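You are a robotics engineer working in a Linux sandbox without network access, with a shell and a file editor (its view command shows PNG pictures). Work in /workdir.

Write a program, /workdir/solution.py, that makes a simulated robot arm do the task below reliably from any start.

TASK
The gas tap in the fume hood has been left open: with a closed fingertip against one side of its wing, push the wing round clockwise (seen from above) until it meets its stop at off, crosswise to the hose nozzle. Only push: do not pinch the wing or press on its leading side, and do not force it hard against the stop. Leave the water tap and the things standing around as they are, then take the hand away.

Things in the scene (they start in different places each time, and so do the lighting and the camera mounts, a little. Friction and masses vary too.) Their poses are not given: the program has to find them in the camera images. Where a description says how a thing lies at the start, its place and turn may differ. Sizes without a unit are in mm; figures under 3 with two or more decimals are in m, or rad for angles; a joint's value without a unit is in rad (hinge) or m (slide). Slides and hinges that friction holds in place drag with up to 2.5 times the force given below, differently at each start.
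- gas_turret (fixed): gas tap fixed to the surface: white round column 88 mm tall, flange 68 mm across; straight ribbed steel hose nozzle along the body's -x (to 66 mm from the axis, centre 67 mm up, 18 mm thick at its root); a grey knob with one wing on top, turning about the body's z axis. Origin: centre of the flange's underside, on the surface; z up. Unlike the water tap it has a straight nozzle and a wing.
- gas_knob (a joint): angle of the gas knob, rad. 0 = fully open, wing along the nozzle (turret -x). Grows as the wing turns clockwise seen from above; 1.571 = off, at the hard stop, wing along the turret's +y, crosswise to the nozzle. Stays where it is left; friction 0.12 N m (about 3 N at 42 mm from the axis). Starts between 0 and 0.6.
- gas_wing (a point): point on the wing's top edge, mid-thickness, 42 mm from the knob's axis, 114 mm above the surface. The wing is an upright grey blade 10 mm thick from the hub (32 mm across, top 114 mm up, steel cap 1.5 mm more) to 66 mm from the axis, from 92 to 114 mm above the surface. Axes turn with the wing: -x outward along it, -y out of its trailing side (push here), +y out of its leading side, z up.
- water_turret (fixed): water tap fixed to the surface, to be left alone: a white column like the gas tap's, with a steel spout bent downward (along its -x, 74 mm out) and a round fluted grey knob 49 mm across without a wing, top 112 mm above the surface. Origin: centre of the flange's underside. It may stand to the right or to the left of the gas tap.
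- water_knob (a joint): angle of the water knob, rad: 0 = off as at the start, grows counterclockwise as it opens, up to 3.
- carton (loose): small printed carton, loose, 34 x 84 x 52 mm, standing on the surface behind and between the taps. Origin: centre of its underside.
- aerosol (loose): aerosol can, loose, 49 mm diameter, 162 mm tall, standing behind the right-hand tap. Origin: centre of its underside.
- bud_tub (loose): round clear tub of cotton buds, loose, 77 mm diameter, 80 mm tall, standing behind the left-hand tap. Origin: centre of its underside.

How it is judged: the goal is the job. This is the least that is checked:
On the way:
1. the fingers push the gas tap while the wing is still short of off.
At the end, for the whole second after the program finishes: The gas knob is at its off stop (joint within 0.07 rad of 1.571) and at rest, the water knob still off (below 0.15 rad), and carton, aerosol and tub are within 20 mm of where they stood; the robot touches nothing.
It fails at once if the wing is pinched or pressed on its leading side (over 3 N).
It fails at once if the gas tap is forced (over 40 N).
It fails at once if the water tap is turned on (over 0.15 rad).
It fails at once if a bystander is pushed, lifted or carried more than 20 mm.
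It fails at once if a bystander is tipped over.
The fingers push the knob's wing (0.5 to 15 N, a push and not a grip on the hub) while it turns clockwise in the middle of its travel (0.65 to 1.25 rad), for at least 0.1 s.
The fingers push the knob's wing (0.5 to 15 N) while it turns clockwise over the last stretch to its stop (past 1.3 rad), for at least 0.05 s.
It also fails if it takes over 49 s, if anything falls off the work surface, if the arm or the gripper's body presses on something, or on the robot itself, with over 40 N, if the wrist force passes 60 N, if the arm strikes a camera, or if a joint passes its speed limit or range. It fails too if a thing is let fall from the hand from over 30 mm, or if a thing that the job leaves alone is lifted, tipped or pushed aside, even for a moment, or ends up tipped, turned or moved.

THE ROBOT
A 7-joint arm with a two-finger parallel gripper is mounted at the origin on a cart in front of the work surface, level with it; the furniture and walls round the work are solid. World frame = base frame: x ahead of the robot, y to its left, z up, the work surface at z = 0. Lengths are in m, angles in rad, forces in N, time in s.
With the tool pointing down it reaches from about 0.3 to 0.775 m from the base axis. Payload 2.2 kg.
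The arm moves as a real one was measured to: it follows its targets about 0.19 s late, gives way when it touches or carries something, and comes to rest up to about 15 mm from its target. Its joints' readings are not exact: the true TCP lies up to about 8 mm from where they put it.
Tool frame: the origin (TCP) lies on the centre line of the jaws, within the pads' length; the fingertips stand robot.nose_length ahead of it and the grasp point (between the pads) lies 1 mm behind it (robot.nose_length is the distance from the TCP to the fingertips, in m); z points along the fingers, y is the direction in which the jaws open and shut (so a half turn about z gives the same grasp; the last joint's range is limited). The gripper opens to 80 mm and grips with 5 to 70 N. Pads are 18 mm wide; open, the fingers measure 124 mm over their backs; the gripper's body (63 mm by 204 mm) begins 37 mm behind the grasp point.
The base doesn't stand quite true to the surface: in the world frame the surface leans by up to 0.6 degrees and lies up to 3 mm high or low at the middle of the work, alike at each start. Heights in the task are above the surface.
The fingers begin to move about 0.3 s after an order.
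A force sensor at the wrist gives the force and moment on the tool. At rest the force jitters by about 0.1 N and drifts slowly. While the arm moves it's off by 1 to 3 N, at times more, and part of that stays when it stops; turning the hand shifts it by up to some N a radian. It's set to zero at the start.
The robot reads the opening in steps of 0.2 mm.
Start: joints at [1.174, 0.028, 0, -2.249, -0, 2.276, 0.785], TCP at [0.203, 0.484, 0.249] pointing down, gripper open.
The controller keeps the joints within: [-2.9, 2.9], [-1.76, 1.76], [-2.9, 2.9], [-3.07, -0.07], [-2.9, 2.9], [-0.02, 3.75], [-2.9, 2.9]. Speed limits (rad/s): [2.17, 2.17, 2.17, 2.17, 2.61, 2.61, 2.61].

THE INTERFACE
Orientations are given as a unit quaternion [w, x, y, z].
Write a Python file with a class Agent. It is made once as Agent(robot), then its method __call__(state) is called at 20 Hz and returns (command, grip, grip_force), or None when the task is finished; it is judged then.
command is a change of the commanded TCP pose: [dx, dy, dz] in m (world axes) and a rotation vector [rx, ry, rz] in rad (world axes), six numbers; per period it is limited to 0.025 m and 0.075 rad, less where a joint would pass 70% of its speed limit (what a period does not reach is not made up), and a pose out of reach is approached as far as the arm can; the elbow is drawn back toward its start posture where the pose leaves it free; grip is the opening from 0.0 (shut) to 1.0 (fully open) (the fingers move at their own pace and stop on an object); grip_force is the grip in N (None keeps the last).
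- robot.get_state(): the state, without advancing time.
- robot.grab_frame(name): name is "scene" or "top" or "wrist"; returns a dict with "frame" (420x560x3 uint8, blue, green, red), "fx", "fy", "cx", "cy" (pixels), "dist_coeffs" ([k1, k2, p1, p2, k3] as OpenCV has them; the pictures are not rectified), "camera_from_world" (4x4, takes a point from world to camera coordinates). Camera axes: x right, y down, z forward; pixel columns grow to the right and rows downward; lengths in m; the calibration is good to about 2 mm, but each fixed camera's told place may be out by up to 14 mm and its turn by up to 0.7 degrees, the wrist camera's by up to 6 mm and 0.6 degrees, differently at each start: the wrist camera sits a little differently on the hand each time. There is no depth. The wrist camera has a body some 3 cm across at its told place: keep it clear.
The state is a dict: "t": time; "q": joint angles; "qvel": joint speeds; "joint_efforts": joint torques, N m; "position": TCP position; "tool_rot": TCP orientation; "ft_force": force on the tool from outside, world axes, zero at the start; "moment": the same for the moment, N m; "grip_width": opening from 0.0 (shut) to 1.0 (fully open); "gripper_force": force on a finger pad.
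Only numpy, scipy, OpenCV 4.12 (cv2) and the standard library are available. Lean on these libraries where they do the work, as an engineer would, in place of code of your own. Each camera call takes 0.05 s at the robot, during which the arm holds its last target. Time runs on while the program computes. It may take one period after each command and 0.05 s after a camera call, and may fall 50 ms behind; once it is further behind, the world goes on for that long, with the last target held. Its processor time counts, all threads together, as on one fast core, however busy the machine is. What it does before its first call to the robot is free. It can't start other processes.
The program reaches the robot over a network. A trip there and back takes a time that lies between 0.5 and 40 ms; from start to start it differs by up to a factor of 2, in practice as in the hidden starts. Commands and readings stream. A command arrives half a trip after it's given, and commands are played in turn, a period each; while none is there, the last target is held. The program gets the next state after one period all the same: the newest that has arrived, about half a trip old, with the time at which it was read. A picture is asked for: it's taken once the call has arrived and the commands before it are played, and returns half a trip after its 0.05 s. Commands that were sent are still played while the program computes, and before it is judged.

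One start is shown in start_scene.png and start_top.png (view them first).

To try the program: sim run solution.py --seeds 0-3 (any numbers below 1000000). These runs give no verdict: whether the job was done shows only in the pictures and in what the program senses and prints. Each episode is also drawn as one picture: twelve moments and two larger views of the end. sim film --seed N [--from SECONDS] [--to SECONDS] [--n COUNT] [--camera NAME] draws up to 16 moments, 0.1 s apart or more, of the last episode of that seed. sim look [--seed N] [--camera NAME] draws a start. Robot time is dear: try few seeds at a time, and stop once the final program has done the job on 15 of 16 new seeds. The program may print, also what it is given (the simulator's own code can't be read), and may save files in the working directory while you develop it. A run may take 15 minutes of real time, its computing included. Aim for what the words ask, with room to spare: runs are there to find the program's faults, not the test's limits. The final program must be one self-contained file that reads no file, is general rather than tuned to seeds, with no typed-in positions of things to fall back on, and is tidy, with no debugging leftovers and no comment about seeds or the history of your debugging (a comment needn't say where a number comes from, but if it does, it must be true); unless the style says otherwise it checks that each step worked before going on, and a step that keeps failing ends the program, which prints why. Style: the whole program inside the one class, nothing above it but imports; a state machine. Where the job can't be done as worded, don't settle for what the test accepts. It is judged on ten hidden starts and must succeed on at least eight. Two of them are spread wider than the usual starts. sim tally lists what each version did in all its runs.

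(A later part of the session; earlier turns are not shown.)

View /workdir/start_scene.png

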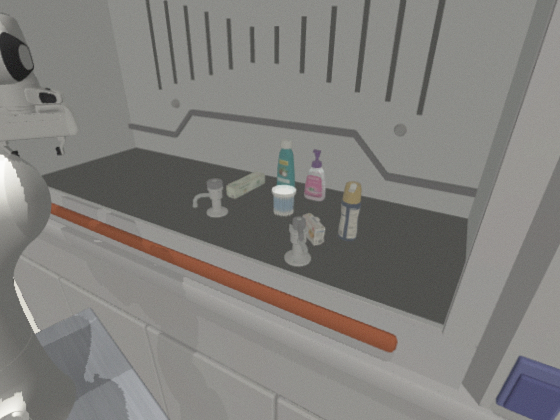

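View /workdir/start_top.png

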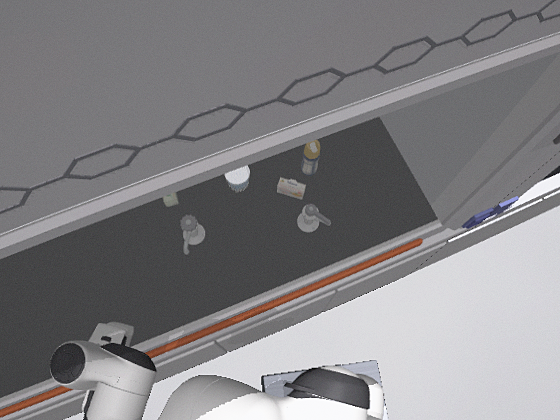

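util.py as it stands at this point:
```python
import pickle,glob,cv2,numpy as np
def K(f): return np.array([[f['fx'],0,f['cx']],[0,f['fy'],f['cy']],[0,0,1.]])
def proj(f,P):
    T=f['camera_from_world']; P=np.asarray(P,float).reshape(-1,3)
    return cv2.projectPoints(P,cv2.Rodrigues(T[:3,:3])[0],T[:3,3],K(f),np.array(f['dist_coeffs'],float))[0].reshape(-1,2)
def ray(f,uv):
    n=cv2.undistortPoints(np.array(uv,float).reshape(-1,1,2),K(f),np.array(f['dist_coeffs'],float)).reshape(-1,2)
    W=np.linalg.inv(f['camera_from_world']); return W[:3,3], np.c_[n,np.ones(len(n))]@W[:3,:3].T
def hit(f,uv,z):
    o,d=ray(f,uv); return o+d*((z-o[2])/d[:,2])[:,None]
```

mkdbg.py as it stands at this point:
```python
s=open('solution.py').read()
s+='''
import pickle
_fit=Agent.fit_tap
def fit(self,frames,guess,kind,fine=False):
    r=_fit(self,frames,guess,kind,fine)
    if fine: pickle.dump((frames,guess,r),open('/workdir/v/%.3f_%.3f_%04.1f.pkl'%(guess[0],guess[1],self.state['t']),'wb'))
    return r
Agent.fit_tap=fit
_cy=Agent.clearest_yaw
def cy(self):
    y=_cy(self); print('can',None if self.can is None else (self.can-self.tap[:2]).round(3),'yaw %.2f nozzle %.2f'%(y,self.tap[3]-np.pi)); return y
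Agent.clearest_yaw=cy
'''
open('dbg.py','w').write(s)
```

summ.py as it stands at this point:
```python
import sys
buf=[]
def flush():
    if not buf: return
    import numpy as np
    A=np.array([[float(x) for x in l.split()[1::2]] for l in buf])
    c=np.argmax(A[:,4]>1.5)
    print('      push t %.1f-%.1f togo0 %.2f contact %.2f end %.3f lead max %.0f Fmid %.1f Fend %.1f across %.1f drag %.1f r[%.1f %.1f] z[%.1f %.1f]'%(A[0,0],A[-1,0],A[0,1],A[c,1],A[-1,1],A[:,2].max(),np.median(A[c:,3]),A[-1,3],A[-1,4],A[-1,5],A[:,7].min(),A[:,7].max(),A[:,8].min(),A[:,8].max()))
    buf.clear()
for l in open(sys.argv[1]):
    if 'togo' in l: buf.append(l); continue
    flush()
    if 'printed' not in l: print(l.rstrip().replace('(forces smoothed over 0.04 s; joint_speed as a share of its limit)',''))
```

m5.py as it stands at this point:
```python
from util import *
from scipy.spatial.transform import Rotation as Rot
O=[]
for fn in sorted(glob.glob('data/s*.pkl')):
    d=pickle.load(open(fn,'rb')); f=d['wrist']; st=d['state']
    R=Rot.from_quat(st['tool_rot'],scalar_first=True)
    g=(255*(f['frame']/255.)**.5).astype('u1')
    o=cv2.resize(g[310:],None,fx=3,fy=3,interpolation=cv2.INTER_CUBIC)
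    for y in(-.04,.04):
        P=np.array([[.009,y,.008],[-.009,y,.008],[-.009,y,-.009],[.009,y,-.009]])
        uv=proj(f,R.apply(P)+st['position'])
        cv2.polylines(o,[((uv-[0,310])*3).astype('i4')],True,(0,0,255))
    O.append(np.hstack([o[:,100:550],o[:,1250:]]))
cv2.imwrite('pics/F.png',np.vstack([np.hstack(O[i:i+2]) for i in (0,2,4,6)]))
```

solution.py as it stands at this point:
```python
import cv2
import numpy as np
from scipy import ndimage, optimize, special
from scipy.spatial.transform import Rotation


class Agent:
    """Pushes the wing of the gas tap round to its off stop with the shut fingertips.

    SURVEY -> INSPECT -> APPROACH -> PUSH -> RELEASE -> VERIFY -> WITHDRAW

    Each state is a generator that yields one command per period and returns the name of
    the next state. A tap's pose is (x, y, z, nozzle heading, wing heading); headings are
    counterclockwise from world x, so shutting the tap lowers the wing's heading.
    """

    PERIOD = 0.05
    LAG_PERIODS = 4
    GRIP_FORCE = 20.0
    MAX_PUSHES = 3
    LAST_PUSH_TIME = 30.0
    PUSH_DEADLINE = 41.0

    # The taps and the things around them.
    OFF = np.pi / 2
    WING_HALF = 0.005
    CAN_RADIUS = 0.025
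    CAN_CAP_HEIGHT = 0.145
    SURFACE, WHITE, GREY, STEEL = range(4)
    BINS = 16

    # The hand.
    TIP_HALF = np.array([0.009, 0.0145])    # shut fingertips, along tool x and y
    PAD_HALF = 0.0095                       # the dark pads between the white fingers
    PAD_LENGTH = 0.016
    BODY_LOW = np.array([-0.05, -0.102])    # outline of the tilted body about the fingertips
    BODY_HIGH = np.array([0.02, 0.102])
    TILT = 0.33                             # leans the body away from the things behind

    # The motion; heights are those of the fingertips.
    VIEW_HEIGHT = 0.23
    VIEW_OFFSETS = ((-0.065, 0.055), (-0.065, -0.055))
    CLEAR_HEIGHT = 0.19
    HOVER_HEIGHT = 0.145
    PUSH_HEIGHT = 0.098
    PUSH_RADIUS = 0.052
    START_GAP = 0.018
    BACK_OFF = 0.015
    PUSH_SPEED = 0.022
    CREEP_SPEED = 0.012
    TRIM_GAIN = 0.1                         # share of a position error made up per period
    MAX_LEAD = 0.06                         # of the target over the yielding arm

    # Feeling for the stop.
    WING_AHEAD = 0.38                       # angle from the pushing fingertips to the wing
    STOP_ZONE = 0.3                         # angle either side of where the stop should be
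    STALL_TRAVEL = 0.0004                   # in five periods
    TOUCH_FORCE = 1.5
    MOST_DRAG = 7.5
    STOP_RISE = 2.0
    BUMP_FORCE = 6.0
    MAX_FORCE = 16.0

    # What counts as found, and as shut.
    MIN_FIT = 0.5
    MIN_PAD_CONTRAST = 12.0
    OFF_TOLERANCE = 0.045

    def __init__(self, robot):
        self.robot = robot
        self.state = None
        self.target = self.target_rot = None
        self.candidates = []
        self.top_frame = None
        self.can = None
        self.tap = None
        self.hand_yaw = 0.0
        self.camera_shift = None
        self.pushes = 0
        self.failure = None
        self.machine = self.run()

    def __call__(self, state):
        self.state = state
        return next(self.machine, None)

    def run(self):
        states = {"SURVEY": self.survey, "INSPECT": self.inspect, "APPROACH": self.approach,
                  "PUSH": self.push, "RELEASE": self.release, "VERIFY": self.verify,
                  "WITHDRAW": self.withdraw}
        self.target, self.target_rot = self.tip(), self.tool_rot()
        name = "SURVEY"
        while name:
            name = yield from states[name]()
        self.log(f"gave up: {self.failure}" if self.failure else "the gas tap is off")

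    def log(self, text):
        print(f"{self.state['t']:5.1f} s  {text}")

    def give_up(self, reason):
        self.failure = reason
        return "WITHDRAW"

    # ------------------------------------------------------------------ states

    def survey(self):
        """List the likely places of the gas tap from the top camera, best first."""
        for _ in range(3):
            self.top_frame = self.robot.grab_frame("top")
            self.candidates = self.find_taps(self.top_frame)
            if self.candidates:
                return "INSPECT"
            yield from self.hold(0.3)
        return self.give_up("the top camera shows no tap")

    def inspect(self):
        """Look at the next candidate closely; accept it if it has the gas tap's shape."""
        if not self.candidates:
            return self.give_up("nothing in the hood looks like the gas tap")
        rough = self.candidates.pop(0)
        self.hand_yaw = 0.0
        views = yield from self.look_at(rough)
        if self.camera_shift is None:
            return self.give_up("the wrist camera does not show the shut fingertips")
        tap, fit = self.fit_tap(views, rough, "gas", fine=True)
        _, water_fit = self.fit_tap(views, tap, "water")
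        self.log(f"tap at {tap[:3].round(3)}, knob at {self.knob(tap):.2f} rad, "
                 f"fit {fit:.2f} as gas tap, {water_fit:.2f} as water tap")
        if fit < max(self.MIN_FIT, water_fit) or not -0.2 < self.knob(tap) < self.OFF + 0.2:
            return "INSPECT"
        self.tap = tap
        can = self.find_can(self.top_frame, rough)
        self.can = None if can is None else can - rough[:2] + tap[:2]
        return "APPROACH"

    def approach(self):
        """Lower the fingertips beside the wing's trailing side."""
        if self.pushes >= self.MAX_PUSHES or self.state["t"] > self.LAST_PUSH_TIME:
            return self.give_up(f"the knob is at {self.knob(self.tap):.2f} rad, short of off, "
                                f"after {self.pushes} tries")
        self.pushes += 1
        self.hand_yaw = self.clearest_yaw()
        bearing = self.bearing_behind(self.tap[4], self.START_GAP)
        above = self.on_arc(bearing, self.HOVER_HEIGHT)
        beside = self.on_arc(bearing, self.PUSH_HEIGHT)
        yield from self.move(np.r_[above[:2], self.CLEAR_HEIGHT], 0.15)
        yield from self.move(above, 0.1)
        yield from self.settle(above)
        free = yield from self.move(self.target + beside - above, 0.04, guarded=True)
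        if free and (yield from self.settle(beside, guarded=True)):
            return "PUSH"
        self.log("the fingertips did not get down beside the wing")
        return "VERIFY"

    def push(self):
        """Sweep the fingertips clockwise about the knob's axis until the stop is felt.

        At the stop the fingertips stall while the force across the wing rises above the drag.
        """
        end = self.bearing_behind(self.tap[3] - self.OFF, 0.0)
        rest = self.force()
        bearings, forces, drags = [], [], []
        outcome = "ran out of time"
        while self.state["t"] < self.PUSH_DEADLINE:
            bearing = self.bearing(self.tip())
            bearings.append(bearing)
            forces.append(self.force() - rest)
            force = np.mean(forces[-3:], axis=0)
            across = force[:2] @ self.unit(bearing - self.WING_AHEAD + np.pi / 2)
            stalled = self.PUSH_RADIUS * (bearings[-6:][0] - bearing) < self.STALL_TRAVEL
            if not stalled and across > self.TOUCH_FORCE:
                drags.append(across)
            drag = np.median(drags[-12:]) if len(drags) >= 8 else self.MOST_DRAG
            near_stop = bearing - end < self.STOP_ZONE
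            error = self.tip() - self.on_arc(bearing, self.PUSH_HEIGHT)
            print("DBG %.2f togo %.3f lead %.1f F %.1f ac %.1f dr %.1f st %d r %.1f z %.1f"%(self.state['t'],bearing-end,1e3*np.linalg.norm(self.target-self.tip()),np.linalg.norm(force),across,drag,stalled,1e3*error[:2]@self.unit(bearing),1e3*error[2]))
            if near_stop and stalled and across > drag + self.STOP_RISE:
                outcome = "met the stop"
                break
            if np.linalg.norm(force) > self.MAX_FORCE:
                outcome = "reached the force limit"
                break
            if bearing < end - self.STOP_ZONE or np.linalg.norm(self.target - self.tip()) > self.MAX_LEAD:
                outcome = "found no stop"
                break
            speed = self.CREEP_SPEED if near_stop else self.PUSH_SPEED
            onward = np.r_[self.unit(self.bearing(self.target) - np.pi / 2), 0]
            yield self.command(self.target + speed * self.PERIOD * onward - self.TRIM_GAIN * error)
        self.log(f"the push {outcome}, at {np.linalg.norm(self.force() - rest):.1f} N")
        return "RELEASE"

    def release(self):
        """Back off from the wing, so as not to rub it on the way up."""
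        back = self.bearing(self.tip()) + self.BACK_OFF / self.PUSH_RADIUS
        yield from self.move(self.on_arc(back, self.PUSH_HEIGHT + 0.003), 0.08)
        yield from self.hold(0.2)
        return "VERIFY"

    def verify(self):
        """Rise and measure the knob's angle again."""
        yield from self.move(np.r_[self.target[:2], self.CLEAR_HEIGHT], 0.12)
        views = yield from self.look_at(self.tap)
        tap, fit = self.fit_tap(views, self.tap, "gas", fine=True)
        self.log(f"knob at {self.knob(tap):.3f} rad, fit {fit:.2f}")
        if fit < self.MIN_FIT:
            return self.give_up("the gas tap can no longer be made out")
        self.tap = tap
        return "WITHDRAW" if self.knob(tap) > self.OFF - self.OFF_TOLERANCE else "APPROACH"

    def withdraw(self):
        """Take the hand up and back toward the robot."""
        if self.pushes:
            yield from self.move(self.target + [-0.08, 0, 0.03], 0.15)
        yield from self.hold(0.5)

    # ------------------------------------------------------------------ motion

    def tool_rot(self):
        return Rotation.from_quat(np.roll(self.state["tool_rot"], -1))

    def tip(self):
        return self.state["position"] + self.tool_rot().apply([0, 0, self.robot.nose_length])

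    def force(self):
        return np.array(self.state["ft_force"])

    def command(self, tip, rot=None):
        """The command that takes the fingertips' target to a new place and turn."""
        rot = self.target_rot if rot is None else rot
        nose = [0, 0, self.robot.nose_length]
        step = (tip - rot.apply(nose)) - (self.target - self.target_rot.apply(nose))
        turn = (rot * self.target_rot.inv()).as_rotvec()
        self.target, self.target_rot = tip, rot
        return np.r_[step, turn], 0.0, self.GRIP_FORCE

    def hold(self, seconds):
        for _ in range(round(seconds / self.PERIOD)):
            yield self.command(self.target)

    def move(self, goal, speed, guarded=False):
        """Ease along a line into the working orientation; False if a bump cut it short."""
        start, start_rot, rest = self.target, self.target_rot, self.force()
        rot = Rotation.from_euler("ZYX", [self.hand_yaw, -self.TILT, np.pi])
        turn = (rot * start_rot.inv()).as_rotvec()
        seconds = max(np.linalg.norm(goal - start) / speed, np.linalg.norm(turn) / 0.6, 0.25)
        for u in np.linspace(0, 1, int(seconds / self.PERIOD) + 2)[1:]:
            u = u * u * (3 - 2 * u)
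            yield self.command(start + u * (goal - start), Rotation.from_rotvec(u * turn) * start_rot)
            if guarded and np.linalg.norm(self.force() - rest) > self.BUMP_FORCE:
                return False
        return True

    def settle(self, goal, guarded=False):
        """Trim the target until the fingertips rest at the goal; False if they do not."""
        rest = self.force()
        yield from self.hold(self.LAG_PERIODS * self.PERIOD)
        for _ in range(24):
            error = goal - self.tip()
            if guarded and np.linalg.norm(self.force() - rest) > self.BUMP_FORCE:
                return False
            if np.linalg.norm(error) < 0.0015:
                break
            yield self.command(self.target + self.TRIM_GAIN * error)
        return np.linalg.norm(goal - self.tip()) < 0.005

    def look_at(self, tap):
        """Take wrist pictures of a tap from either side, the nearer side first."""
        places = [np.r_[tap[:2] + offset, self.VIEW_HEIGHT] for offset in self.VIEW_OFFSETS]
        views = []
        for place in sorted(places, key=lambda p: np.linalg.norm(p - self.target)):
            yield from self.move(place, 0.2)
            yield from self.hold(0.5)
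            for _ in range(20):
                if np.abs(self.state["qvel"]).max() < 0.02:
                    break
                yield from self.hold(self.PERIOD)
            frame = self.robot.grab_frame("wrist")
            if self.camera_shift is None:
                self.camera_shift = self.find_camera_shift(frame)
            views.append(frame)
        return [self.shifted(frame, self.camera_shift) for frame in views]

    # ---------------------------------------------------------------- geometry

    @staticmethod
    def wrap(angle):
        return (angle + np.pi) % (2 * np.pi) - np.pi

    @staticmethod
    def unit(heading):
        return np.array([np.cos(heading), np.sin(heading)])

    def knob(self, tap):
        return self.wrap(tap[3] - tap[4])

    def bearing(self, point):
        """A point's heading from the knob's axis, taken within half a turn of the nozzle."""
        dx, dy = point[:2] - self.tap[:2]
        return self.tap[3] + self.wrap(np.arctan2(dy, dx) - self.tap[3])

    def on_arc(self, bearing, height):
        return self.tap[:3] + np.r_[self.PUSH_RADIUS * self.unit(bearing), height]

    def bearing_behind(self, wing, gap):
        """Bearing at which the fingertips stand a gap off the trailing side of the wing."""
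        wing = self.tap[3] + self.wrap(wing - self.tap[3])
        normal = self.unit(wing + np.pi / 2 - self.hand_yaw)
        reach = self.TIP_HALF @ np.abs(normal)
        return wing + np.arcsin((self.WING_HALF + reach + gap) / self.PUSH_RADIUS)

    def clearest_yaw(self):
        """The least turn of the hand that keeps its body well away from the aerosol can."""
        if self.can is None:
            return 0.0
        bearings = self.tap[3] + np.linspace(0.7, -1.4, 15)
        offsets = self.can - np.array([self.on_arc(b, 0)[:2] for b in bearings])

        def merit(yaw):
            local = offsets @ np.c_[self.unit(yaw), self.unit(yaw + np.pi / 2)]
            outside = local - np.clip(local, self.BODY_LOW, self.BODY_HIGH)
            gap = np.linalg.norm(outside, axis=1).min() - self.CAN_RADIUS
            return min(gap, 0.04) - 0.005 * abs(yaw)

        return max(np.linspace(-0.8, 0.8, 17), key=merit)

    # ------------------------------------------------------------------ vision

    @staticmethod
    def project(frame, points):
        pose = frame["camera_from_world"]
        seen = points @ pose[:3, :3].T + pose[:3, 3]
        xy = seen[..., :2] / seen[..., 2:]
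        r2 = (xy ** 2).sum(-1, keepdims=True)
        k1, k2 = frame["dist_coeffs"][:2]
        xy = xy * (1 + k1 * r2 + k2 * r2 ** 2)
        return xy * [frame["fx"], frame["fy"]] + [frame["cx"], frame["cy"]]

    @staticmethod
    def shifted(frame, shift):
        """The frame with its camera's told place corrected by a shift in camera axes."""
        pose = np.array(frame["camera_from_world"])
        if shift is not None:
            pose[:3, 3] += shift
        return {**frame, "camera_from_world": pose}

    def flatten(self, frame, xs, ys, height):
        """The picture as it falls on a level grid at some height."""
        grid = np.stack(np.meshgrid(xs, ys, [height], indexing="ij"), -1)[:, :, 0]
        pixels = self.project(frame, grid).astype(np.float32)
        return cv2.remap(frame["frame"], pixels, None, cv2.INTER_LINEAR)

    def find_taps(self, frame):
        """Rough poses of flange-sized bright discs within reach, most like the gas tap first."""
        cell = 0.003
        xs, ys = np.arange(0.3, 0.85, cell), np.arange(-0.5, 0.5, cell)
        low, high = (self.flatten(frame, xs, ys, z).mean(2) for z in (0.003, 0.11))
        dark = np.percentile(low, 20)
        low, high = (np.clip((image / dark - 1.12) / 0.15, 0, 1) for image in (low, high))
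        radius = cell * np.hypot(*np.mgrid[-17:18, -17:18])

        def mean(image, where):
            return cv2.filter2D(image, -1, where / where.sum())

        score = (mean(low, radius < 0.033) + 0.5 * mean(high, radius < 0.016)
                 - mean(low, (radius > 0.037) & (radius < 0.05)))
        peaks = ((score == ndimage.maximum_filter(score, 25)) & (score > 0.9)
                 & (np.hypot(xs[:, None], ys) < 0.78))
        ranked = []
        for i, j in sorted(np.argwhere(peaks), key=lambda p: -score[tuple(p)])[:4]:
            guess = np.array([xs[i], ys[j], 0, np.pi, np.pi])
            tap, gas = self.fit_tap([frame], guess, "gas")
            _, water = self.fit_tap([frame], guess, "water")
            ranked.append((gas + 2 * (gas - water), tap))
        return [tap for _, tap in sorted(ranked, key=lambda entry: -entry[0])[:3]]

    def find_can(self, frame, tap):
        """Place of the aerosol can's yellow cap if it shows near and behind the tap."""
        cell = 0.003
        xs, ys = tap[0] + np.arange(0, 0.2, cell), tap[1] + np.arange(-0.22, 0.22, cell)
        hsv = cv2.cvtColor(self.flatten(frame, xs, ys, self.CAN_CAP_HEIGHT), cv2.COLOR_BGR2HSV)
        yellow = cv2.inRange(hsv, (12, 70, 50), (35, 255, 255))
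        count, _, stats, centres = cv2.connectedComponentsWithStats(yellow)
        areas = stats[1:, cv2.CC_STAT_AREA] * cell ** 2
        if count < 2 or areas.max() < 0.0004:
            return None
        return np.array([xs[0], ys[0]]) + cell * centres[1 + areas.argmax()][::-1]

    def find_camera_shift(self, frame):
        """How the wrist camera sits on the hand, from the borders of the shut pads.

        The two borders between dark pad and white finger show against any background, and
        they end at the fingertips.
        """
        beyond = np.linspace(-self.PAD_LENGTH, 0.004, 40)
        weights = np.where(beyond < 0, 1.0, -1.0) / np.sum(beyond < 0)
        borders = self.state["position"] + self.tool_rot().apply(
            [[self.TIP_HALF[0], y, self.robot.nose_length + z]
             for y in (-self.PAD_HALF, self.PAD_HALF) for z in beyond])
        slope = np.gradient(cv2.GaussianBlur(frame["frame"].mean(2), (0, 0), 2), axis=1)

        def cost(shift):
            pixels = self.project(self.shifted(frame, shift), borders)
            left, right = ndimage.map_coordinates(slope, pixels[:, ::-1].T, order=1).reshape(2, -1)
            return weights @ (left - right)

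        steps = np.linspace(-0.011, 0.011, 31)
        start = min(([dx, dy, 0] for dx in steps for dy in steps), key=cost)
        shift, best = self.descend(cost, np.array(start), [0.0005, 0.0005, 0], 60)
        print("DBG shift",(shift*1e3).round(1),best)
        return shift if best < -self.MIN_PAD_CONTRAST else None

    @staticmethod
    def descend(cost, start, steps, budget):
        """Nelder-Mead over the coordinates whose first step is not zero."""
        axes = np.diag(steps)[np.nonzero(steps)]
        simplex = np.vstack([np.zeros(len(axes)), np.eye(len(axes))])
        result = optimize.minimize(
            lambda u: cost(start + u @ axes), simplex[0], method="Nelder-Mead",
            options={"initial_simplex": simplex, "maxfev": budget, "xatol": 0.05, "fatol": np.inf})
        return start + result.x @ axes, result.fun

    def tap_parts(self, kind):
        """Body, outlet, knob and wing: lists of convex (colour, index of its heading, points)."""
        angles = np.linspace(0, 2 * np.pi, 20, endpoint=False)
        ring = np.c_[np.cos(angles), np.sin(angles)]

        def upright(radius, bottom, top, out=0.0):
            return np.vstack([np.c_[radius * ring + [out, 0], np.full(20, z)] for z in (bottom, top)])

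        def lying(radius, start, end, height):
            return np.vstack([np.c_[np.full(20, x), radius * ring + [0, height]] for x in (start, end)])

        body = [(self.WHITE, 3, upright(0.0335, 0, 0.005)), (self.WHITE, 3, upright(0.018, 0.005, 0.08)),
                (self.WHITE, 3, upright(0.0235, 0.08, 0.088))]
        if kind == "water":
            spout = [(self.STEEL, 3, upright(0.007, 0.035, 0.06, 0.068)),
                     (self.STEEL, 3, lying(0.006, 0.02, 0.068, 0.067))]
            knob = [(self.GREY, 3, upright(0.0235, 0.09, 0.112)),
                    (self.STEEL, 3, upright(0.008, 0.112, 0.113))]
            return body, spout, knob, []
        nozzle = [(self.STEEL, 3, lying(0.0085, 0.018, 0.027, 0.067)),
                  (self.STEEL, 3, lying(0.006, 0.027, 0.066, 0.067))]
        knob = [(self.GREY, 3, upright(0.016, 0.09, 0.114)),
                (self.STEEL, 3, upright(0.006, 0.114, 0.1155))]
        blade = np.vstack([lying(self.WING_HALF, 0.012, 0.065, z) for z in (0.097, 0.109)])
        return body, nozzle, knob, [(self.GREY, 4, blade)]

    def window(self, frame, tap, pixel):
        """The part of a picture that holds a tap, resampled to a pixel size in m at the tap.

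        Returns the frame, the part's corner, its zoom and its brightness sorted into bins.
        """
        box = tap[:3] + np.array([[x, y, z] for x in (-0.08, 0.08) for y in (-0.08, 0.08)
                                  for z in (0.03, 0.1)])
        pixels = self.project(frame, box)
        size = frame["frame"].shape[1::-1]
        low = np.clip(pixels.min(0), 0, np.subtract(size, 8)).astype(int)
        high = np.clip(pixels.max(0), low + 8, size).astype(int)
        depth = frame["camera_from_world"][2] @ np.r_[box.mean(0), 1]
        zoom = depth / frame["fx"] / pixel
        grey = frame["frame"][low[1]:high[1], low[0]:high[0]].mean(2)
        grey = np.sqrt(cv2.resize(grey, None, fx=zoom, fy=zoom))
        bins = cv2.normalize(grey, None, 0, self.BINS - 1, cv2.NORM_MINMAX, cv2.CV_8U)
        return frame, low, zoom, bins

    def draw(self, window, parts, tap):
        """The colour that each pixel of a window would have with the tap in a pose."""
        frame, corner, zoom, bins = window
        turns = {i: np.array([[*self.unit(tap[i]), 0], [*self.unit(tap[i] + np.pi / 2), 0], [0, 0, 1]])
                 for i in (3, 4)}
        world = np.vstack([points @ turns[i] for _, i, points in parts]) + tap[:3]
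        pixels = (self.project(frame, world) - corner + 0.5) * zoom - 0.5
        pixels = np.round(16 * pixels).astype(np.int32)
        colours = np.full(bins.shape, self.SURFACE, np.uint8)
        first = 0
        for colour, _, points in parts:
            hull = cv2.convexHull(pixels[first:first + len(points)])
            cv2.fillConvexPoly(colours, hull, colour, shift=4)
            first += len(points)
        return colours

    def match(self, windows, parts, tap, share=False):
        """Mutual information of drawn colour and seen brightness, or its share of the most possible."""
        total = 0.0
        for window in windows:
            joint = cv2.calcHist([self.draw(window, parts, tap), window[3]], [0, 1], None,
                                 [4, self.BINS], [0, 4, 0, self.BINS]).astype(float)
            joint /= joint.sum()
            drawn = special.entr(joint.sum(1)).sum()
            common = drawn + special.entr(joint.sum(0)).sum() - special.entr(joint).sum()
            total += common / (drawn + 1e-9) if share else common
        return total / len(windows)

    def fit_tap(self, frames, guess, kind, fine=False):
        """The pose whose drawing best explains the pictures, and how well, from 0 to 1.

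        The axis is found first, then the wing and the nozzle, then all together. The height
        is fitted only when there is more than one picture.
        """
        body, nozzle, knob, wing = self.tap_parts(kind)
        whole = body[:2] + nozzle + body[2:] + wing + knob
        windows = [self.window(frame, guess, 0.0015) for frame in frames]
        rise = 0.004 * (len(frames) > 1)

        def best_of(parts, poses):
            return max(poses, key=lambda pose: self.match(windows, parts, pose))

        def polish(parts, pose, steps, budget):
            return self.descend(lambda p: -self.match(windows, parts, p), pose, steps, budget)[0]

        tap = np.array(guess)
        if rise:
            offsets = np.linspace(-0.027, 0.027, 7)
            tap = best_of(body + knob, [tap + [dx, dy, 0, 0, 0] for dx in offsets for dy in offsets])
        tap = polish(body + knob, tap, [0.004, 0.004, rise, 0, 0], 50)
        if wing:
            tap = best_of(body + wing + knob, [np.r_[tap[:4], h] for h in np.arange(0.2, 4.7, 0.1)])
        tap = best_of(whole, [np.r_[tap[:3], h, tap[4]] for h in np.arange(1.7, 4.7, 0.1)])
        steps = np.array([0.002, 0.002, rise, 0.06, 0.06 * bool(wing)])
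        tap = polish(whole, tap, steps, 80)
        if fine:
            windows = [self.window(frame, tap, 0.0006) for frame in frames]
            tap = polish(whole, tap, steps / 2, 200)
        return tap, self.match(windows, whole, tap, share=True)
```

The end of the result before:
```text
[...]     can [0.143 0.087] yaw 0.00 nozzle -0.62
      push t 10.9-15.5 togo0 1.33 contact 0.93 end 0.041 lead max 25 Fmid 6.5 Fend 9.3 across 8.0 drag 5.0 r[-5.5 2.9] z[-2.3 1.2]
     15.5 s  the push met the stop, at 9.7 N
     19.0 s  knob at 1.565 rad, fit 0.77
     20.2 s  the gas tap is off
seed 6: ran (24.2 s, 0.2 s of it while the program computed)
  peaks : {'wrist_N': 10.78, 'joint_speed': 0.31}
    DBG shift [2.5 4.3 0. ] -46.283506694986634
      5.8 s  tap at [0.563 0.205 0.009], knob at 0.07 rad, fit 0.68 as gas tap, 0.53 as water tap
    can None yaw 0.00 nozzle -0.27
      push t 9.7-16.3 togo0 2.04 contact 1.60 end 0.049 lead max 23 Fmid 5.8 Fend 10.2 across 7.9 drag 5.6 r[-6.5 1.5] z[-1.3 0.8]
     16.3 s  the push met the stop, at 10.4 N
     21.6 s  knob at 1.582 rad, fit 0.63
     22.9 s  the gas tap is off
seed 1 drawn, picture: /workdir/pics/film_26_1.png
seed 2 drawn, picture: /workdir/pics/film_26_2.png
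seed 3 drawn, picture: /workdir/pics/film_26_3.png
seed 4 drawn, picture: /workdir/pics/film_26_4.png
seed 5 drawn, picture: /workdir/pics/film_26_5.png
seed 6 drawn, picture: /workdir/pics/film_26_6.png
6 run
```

```bash
cd /workdir; awk '/^seed 3: ran/,/^seed 4: ran/' o.txt | grep togo | awk 'NR%4==0 || NR>128'; awk '/^seed 1: ran/,/^seed 2: ran/' o.txt | grep togo | awk 'NR%5==0'
```

View /workdir/pics/film_26_3.png

```text
    DBG 10.02 togo 2.036 lead 4.7 F 0.3 ac 0.2 dr 7.5 st 1 r 0.5 z 0.4
    DBG 10.22 togo 2.011 lead 1.9 F 0.3 ac 0.3 dr 7.5 st 0 r -1.0 z 0.7
    DBG 10.42 togo 1.963 lead 2.3 F 0.3 ac 0.3 dr 7.5 st 0 r -3.0 z 0.8
    DBG 10.62 togo 1.888 lead 3.4 F 0.3 ac 0.3 dr 7.5 st 0 r -2.8 z -0.6
    DBG 10.82 togo 1.809 lead 4.6 F 0.4 ac 0.3 dr 7.5 st 0 r -1.8 z -2.3
    DBG 11.02 togo 1.740 lead 6.8 F 0.3 ac 0.2 dr 7.5 st 0 r -1.0 z -3.6
    DBG 11.22 togo 1.691 lead 9.7 F 0.3 ac 0.1 dr 7.5 st 0 r -0.5 z -4.4
    DBG 11.42 togo 1.632 lead 11.4 F 1.7 ac 1.4 dr 7.5 st 0 r -0.5 z -3.9
    DBG 11.62 togo 1.624 lead 14.5 F 4.2 ac 3.5 dr 7.5 st 0 r -0.1 z -3.2
    DBG 11.82 togo 1.616 lead 18.0 F 6.5 ac 5.3 dr 3.7 st 0 r 0.2 z -2.8
    DBG 12.02 togo 1.599 lead 21.4 F 7.8 ac 6.4 dr 4.3 st 0 r -0.1 z -2.7
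    DBG 12.22 togo 1.534 lead 22.5 F 8.1 ac 6.5 dr 6.1 st 0 r -1.0 z -2.5
    DBG 12.42 togo 1.455 lead 22.8 F 8.1 ac 6.4 dr 6.5 st 0 r -1.7 z -1.7
    DBG 12.62 togo 1.385 lead 23.1 F 8.4 ac 6.5 dr 6.5 st 0 r -2.0 z -0.9
    DBG 12.82 togo 1.319 lead 23.7 F 8.5 ac 6.5 dr 6.5 st 0 r -2.4 z -0.4
    DBG 13.02 togo 1.250 lead 24.0 F 8.5 ac 6.2 dr 6.5 st 0 r -2.6 z 0.2
    DBG 13.22 togo 1.172 lead 23.7 F 8.4 ac 6.5 dr 6.4 st 0 r -2.4 z 0.8
    DBG 13.42 togo 1.090 lead 23.0 F 8.1 ac 6.2 dr 6.4 st 0 r -1.8 z 1.4
    DBG 13.62 togo 1.007 lead 22.1 F 7.8 ac 5.8 dr 6.3 st 0 r -0.6 z 1.9
    DBG 13.82 togo 0.930 lead 21.3 F 7.5 ac 5.6 dr 5.9 st 0 r 1.0 z 2.1
    DBG 14.02 togo 0.859 lead 20.9 F 6.8 ac 4.9 dr 5.6 st 0 r 2.5 z 2.4
    DBG 14.22 togo 0.794 lead 21.0 F 6.5 ac 4.8 dr 5.1 st 0 r 3.5 z 3.2
    DBG 14.42 togo 0.731 lead 21.6 F 6.5 ac 4.7 dr 4.9 st 0 r 3.3 z 3.6
    DBG 14.62 togo 0.646 lead 21.2 F 6.0 ac 4.8 dr 4.8 st 0 r 2.0 z 3.4
    DBG 14.82 togo 0.553 lead 20.3 F 6.0 ac 5.1 dr 4.8 st 0 r 0.5 z 3.2
    DBG 15.02 togo 0.463 lead 19.8 F 6.2 ac 5.0 dr 4.9 st 0 r -0.8 z 3.1
    DBG 15.22 togo 0.376 lead 19.6 F 6.3 ac 4.6 dr 5.0 st 0 r -1.9 z 3.0
    DBG 15.42 togo 0.291 lead 19.7 F 6.8 ac 4.6 dr 4.8 st 0 r -2.8 z 2.7
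    DBG 15.62 togo 0.231 lead 19.4 F 8.4 ac 5.5 dr 4.8 st 0 r -3.2 z 2.5
    DBG 15.82 togo 0.194 lead 19.8 F 8.2 ac 5.4 dr 5.1 st 0 r -2.6 z 1.7
    DBG 16.02 togo 0.153 lead 19.4 F 8.3 ac 5.6 dr 5.5 st 0 r -0.9 z 0.2
    DBG 16.22 togo 0.123 lead 19.8 F 9.4 ac 6.4 dr 5.5 st 0 r -0.6 z -0.3
    DBG 16.27 togo 0.118 lead 20.0 F 9.6 ac 6.6 dr 5.6 st 0 r -0.6 z -0.4
    DBG 16.32 togo 0.114 lead 20.4 F 9.8 ac 6.7 dr 5.7 st 0 r -0.6 z -0.4
    DBG 16.37 togo 0.110 lead 20.6 F 9.9 ac 6.9 dr 6.0 st 0 r -0.7 z -0.4
    DBG 16.42 togo 0.105 lead 20.9 F 10.1 ac 7.1 dr 6.2 st 0 r -0.7 z -0.4
    DBG 16.47 togo 0.099 lead 21.2 F 10.3 ac 7.3 dr 6.4 st 0 r -0.8 z -0.4
    DBG 16.52 togo 0.093 lead 21.4 F 10.4 ac 7.4 dr 6.5 st 0 r -0.8 z -0.4
    DBG 16.57 togo 0.086 lead 21.6 F 10.3 ac 7.3 dr 6.6 st 0 r -0.9 z -0.4
    DBG 16.62 togo 0.079 lead 21.8 F 10.4 ac 7.3 dr 6.8 st 0 r -0.9 z -0.4
    DBG 16.67 togo 0.072 lead 21.9 F 10.5 ac 7.3 dr 7.0 st 0 r -1.0 z -0.4
    DBG 16.72 togo 0.063 lead 22.1 F 10.6 ac 7.3 dr 7.2 st 0 r -1.1 z -0.4
    DBG 16.77 togo 0.058 lead 22.3 F 11.4 ac 8.0 dr 7.3 st 0 r -1.2 z -0.4
    DBG 16.82 togo 0.058 lead 22.8 F 12.5 ac 8.9 dr 7.3 st 0 r -1.1 z -0.5
    DBG 16.87 togo 0.057 lead 23.3 F 13.7 ac 10.0 dr 7.3 st 0 r -1.1 z -0.5
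    DBG 16.92 togo 0.057 lead 23.8 F 14.4 ac 10.5 dr 7.3 st 0 r -1.1 z -0.5
    DBG 16.97 togo 0.056 lead 24.3 F 14.9 ac 10.9 dr 7.3 st 1 r -1.2 z -0.5
    DBG 10.74 togo 2.048 lead 4.0 F 0.3 ac 0.2 dr 7.5 st 1 r -0.1 z 0.0
    DBG 10.99 togo 2.049 lead 2.1 F 0.4 ac 0.1 dr 7.5 st 1 r -0.8 z 0.2
    DBG 11.24 togo 1.995 lead 5.6 F 0.2 ac -0.0 dr 7.5 st 0 r -1.0 z -2.3
    DBG 11.49 togo 1.925 lead 10.4 F 0.4 ac 0.4 dr 7.5 st 0 r -1.2 z -5.4
    DBG 11.74 togo 1.843 lead 13.1 F 0.3 ac 0.3 dr 7.5 st 0 r -1.3 z -5.1
    DBG 11.99 togo 1.740 lead 11.8 F 0.5 ac 0.4 dr 7.5 st 0 r -1.0 z -1.6
    DBG 12.24 togo 1.664 lead 10.9 F 1.5 ac 1.3 dr 7.5 st 0 r 0.0 z 1.0
    DBG 12.49 togo 1.639 lead 13.6 F 3.9 ac 3.1 dr 7.5 st 0 r 0.1 z 1.5
    DBG 12.74 togo 1.567 lead 14.8 F 3.9 ac 2.9 dr 2.9 st 0 r -1.1 z 1.5
    DBG 12.99 togo 1.484 lead 15.5 F 4.3 ac 3.0 dr 2.9 st 0 r -1.4 z 1.7
    DBG 13.24 togo 1.395 lead 15.8 F 4.2 ac 2.8 dr 2.9 st 0 r -1.1 z 1.8
    DBG 13.49 togo 1.295 lead 15.9 F 4.5 ac 3.0 dr 2.8 st 0 r -1.7 z 1.8
    DBG 13.74 togo 1.224 lead 17.4 F 5.5 ac 3.6 dr 2.9 st 0 r -2.1 z 1.6
    DBG 13.99 togo 1.129 lead 17.7 F 5.5 ac 3.6 dr 3.6 st 0 r -1.9 z 1.3
    DBG 14.24 togo 1.015 lead 16.5 F 5.2 ac 3.4 dr 3.6 st 0 r -0.8 z 0.3
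    DBG 14.49 togo 0.897 lead 15.0 F 4.7 ac 3.3 dr 3.5 st 0 r 0.5 z -0.8
    DBG 14.74 togo 0.795 lead 14.3 F 4.8 ac 3.3 dr 3.3 st 0 r 1.0 z -1.4
    DBG 14.99 togo 0.702 lead 14.2 F 4.6 ac 3.2 dr 3.2 st 0 r 1.5 z -1.5
    DBG 15.24 togo 0.606 lead 13.8 F 4.5 ac 3.1 dr 3.2 st 0 r 2.4 z -1.6
    DBG 15.49 togo 0.517 lead 14.2 F 4.4 ac 2.8 dr 3.1 st 0 r 3.9 z -1.6
    DBG 15.74 togo 0.435 lead 15.3 F 4.1 ac 2.7 dr 2.8 st 0 r 4.7 z -0.9
    DBG 15.99 togo 0.350 lead 16.5 F 4.2 ac 2.8 dr 2.8 st 0 r 5.0 z 0.7
    DBG 16.24 togo 0.256 lead 16.4 F 3.9 ac 3.0 dr 2.8 st 0 r 3.8 z 0.9
    DBG 16.49 togo 0.163 lead 14.8 F 3.3 ac 2.9 dr 2.8 st 0 r 2.4 z 0.8
    DBG 16.74 togo 0.094 lead 14.4 F 2.9 ac 2.7 dr 2.8 st 0 r 1.4 z 0.8
    DBG 16.99 togo 0.029 lead 14.1 F 3.0 ac 2.9 dr 2.9 st 0 r 0.6 z 0.7
    DBG 17.24 togo -0.012 lead 14.8 F 4.7 ac 4.6 dr 2.9 st 0 r 0.0 z 0.5
```

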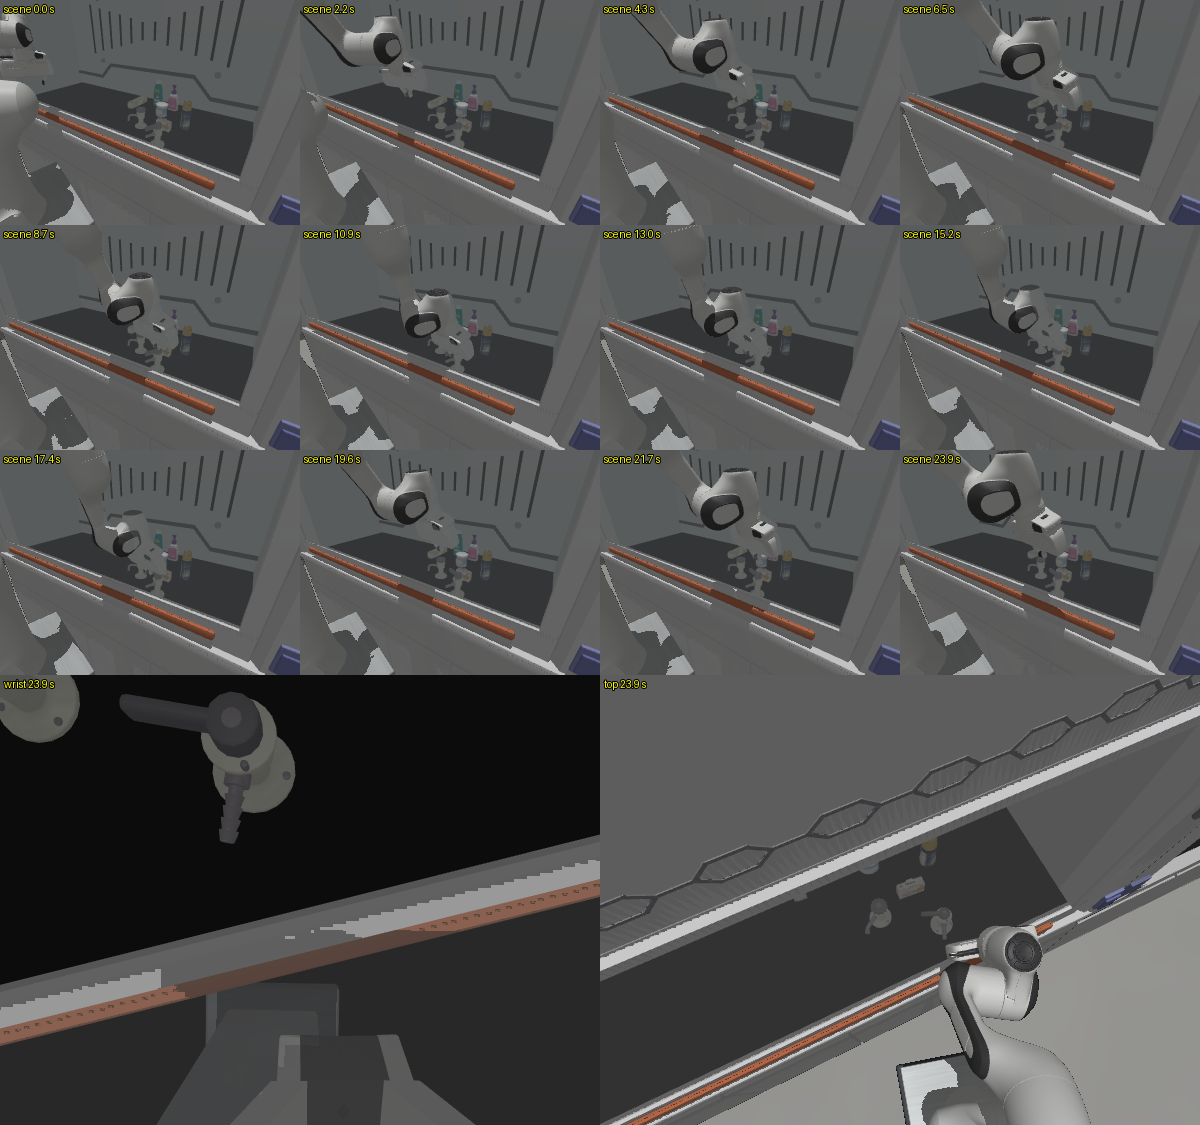

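```bash
cd /workdir; python3 - <<'E'
s=open('solution.py').read()
s=s.replace('PUSH_RADIUS = 0.052','PUSH_RADIUS = 0.055').replace('CREEP_SPEED = 0.012','CREEP_SPEED = 0.008')
s=s.replace('STALL_TRAVEL = 0.0004                   # in five periods','STALL_TRAVEL = 0.0002                   # in three periods').replace('bearings[-6:]','bearings[-4:]').replace('forces[-3:]','forces[-2:]')
s=s.replace('STOP_ZONE = 0.3 ','STOP_ZONE = 0.25').replace('WING_AHEAD = 0.38','WING_AHEAD = 0.35')
open('solution.py','w').write(s)
E
cat > t3.py <<'E'
from util import *
import types,os,sys
from solution import Agent
A=Agent(types.SimpleNamespace(nose_length=.008))
def overlay(f,tap,kind='gas'):
    b,n,k,w=A.tap_parts(kind); win=A.window(f,tap,.0006); L=A.draw(win,b[:2]+n+b[2:]+w+k,tap)
    _,lo,z,_=win; im=cv2.resize(f['frame'][lo[1]:,lo[0]:],None,fx=z,fy=z)[:L.shape[0],:L.shape[1]].copy()
    e=(L!=np.roll(L,1,0))|(L!=np.roll(L,1,1)); im[e[:im.shape[0],:im.shape[1]]]=(0,0,255)
    return cv2.resize(im,(280,280))
O=[]
fs=sorted(glob.glob('v/*.pkl'),key=os.path.getmtime)[-int(sys.argv[1]):]
for fn in sorted(fs):
    if float(fn[-8:-4])<float(sys.argv[2]): continue
    fr,g,(tap,fit)=pickle.load(open(fn,'rb')); o=np.hstack([overlay(f,tap) for f in fr]); cv2.putText(o,fn[2:-4]+' %.2f %.2f'%(A.knob(tap),fit),(5,15),0,.5,(0,255,0)); O.append(o)
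while len(O)%3: O.append(O[0]*0)
cv2.imwrite('pics/F.png',np.vstack([np.hstack(O[i:i+3]) for i in range(0,len(O),3)]))
E
python3 t3.py 12 0; python3 mkdbg.py; sim run dbg.py --seeds 3,8-12 > o.txt; python3 summ.py o.txt
```

View /workdir/pics/F.png

```text
seed 3: ran (24.35 s, 0.2 s of it while the program computed)
  peaks : {'wrist_N': 13.73, 'joint_speed': 0.36}
    DBG shift [0.8 3.5 0. ] -49.1247976260225
      6.5 s  tap at [ 0.539 -0.04   0.004], knob at 0.07 rad, fit 0.82 as gas tap, 0.63 as water tap
    can [0.192 0.006] yaw 0.00 nozzle -0.18
      push t 9.9-17.4 togo0 1.99 contact 1.62 end 0.058 lead max 23 Fmid 7.2 Fend 12.8 across 9.4 drag 7.1 r[-3.3 3.6] z[-4.3 3.5]
     17.4 s  the push met the stop, at 13.1 N
     21.9 s  knob at 1.582 rad, fit 0.77
     23.0 s  the gas tap is off
seed 8: ran (23.73 s, 0.29 s of it while the program computed)
  peaks : {'wrist_N': 6.37, 'joint_speed': 0.29}
    DBG shift [-2.   4.9  0. ] -52.77620500111162
      5.9 s  tap at [0.537 0.258 0.005], knob at 0.28 rad, fit 0.80 as gas tap, 0.65 as water tap
    can None yaw 0.00 nozzle 0.35
      push t 9.8-15.9 togo0 1.73 contact 1.40 end 0.057 lead max 20 Fmid 5.0 Fend 6.4 across 5.5 drag 3.3 r[-3.6 2.3] z[-2.0 0.9]
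     15.9 s  the push met the stop, at 6.4 N
     21.2 s  knob at 1.563 rad, fit 0.74
     22.4 s  the gas tap is off
seed 9: ran (22.92 s, 0.25 s of it while the program computed)
  peaks : {'wrist_N': 8.75, 'joint_speed': 0.36}
    DBG shift [2.7 3.7 0. ] -46.97339421527044
      6.5 s  tap at [0.586 0.    0.003], knob at 0.27 rad, fit 0.67 as gas tap, 0.52 as water tap
    can [ 0.129 -0.097] yaw 0.00 nozzle 0.19
      push t 10.0-16.1 togo0 1.75 contact 1.44 end 0.070 lead max 20 Fmid 6.0 Fend 8.4 across 6.0 drag 3.9 r[-2.7 5.3] z[-4.2 2.1]
     16.1 s  the push met the stop, at 8.6 N
     20.4 s  knob at 1.569 rad, fit 0.63
     21.6 s  the gas tap is off
seed 10: ran (23.02 s, 0.21 s of it while the program computed)
  peaks : {'wrist_N': 8.74, 'joint_speed': 0.31}
    DBG shift [-3.5  4.8  0. ] -40.779741732364215
      5.9 s  tap at [0.554 0.201 0.003], knob at 0.57 rad, fit 0.81 as gas tap, 0.60 as water tap
    can None yaw 0.00 nozzle -0.50
      push t 9.5-15.0 togo0 1.41 contact 1.04 end 0.012 lead max 27 Fmid 6.8 Fend 8.2 across 7.1 drag 5.0 r[-5.9 2.8] z[-1.6 1.7]
     15.0 s  the push met the stop, at 8.3 N
     20.5 s  knob at 1.579 rad, fit 0.82
     21.7 s  the gas tap is off
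seed 11: ran (21.87 s, 0.28 s of it while the program computed)
  peaks : {'wrist_N': 10.6, 'joint_speed': 0.41}
    DBG shift [1.3 6.4 0. ] -39.49813167078154
      4.8 s  tap at [0.476 0.156 0.004], knob at 0.37 rad, fit 0.77 as gas tap, 0.62 as water tap
    can None yaw 0.00 nozzle -0.64
      push t 8.3-13.8 togo0 1.60 contact 1.22 end 0.063 lead max 28 Fmid 6.6 Fend 9.6 across 8.2 drag 5.8 r[-4.6 2.7] z[-2.0 1.5]
     13.8 s  the push met the stop, at 9.8 N
     19.3 s  knob at 1.578 rad, fit 0.78
     20.6 s  the gas tap is off
seed 12: ran (22.54 s, 0.23 s of it while the program computed)
  peaks : {'wrist_N': 10.31, 'joint_speed': 0.29}
    DBG shift [0.3 2.3 0. ] -45.228538500150776
      7.3 s  tap at [ 0.651 -0.143  0.009], knob at 0.51 rad, fit 0.68 as gas tap, 0.55 as water tap
    can [0.073 0.045] yaw 0.00 nozzle -0.64
      push t 10.8-16.5 togo0 1.42 contact 1.03 end 0.028 lead max 28 Fmid 7.2 Fend 8.4 across 7.5 drag 5.4 r[-6.4 3.5] z[-2.2 1.3]
     16.5 s  the push met the stop, at 8.5 N
     20.0 s  knob at 1.580 rad, fit 0.70
     21.2 s  the gas tap is off
seed 3 drawn, picture: /workdir/pics/film_32_3.png
seed 8 drawn, picture: /workdir/pics/film_32_8.png
seed 9 drawn, picture: /workdir/pics/film_32_9.png
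seed 10 drawn, picture: /workdir/pics/film_32_10.png
seed 11 drawn, picture: /workdir/pics/film_32_11.png
seed 12 drawn, picture: /workdir/pics/film_32_12.png
6 run
```

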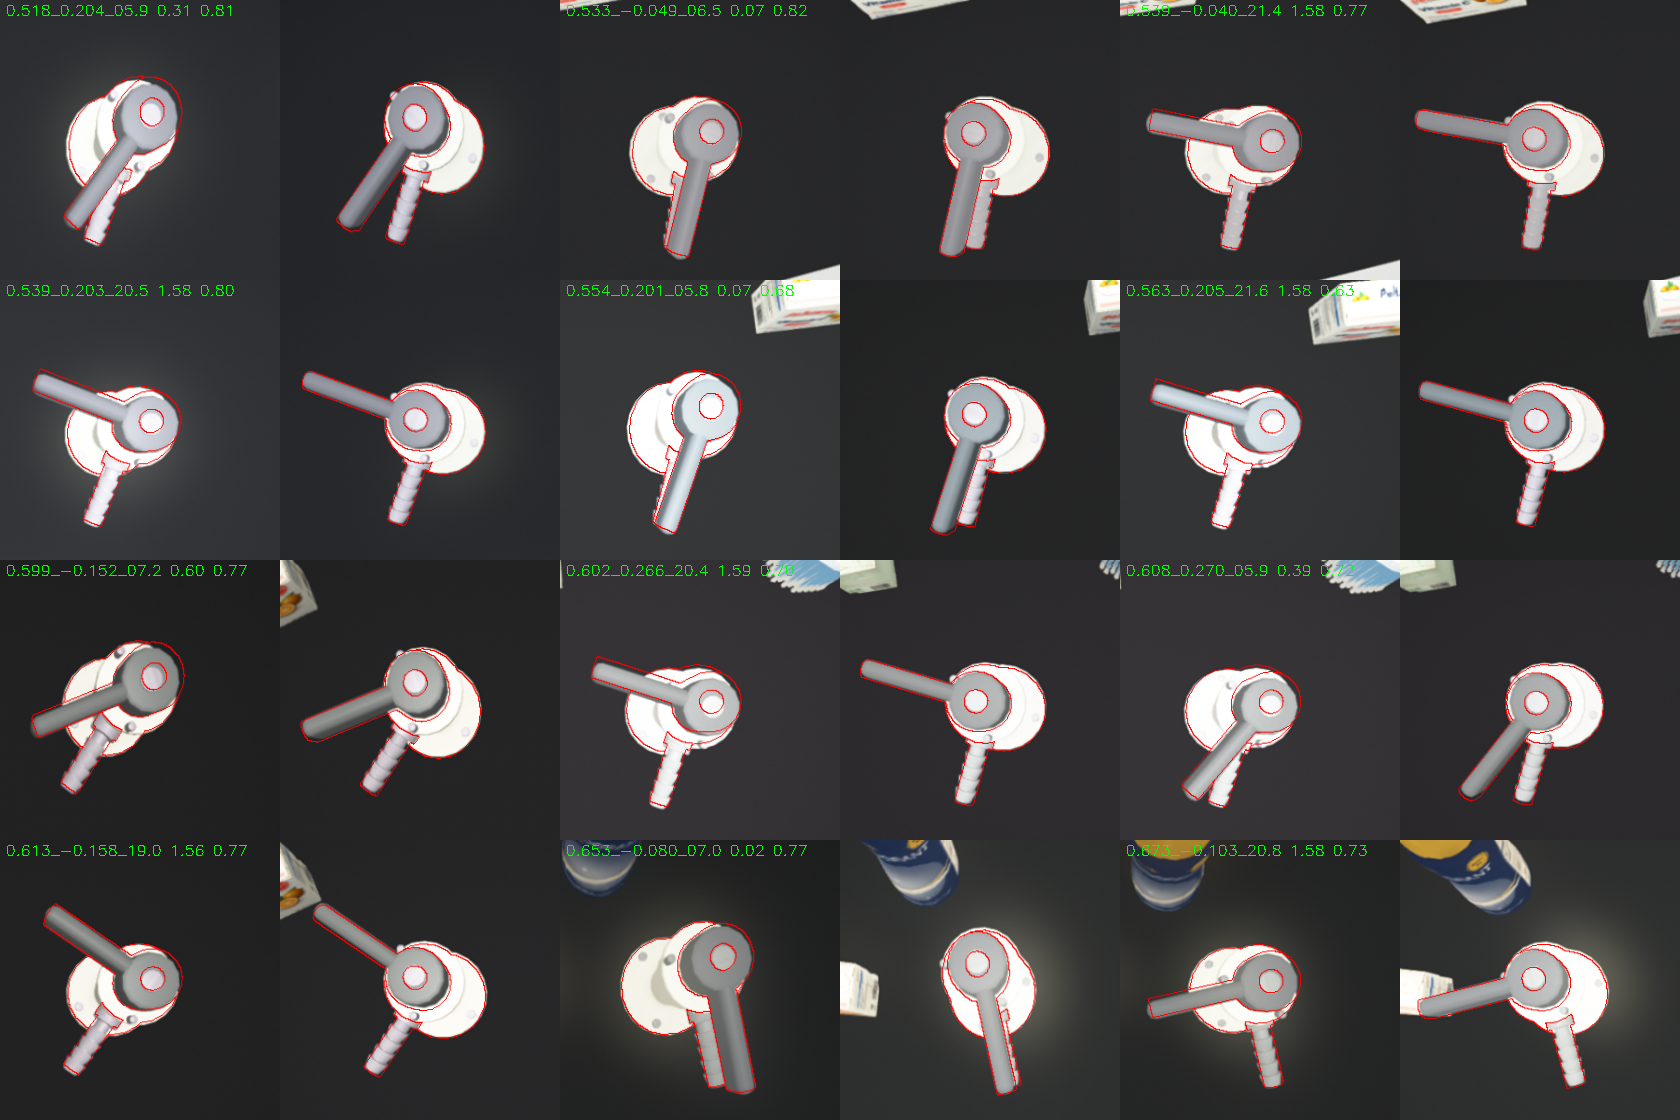

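```bash
cd /workdir; sim film --seed 12 --from 14.5 --to 18 --n 6 --camera scene;  sim film --seed 12 --from 14.5 --to 18 --n 6 --camera wrist; python3 t3.py 2 0
cat > t4.py <<'E'
from util import *
import os
for fn in sorted(glob.glob('v/*.pkl'),key=os.path.getmtime):
    fr,g,(tap,fit)=pickle.load(open(fn,'rb'))
    if abs(tap[0]-.651)<.004 and abs(tap[1]+.143)<.004:
        O=[]
        for f in fr:
            im=f['frame'].copy(); a=np.linspace(0,6.3,40)
            for z in (0,.06,.12,.162):
                P=np.c_[.073+.0245*np.cos(a),.045+.0245*np.sin(a),a*0+z]+tap[:3]
                cv2.polylines(im,[proj(f,P).astype('i4')],True,(0,0,255))
            O.append(im)
        cv2.imwrite('pics/C%d.png'%(float(fn[-8:-4])>12),np.hstack(O))
cv2.imwrite('pics/C.png',np.vstack([cv2.imread('pics/C0.png'),cv2.imread('pics/C1.png')]))
E
python3 t4.py
```

View /workdir/pics/C.png

```text
picture: /workdir/pics/part_2_12.png
picture: /workdir/pics/part_3_12.png
```

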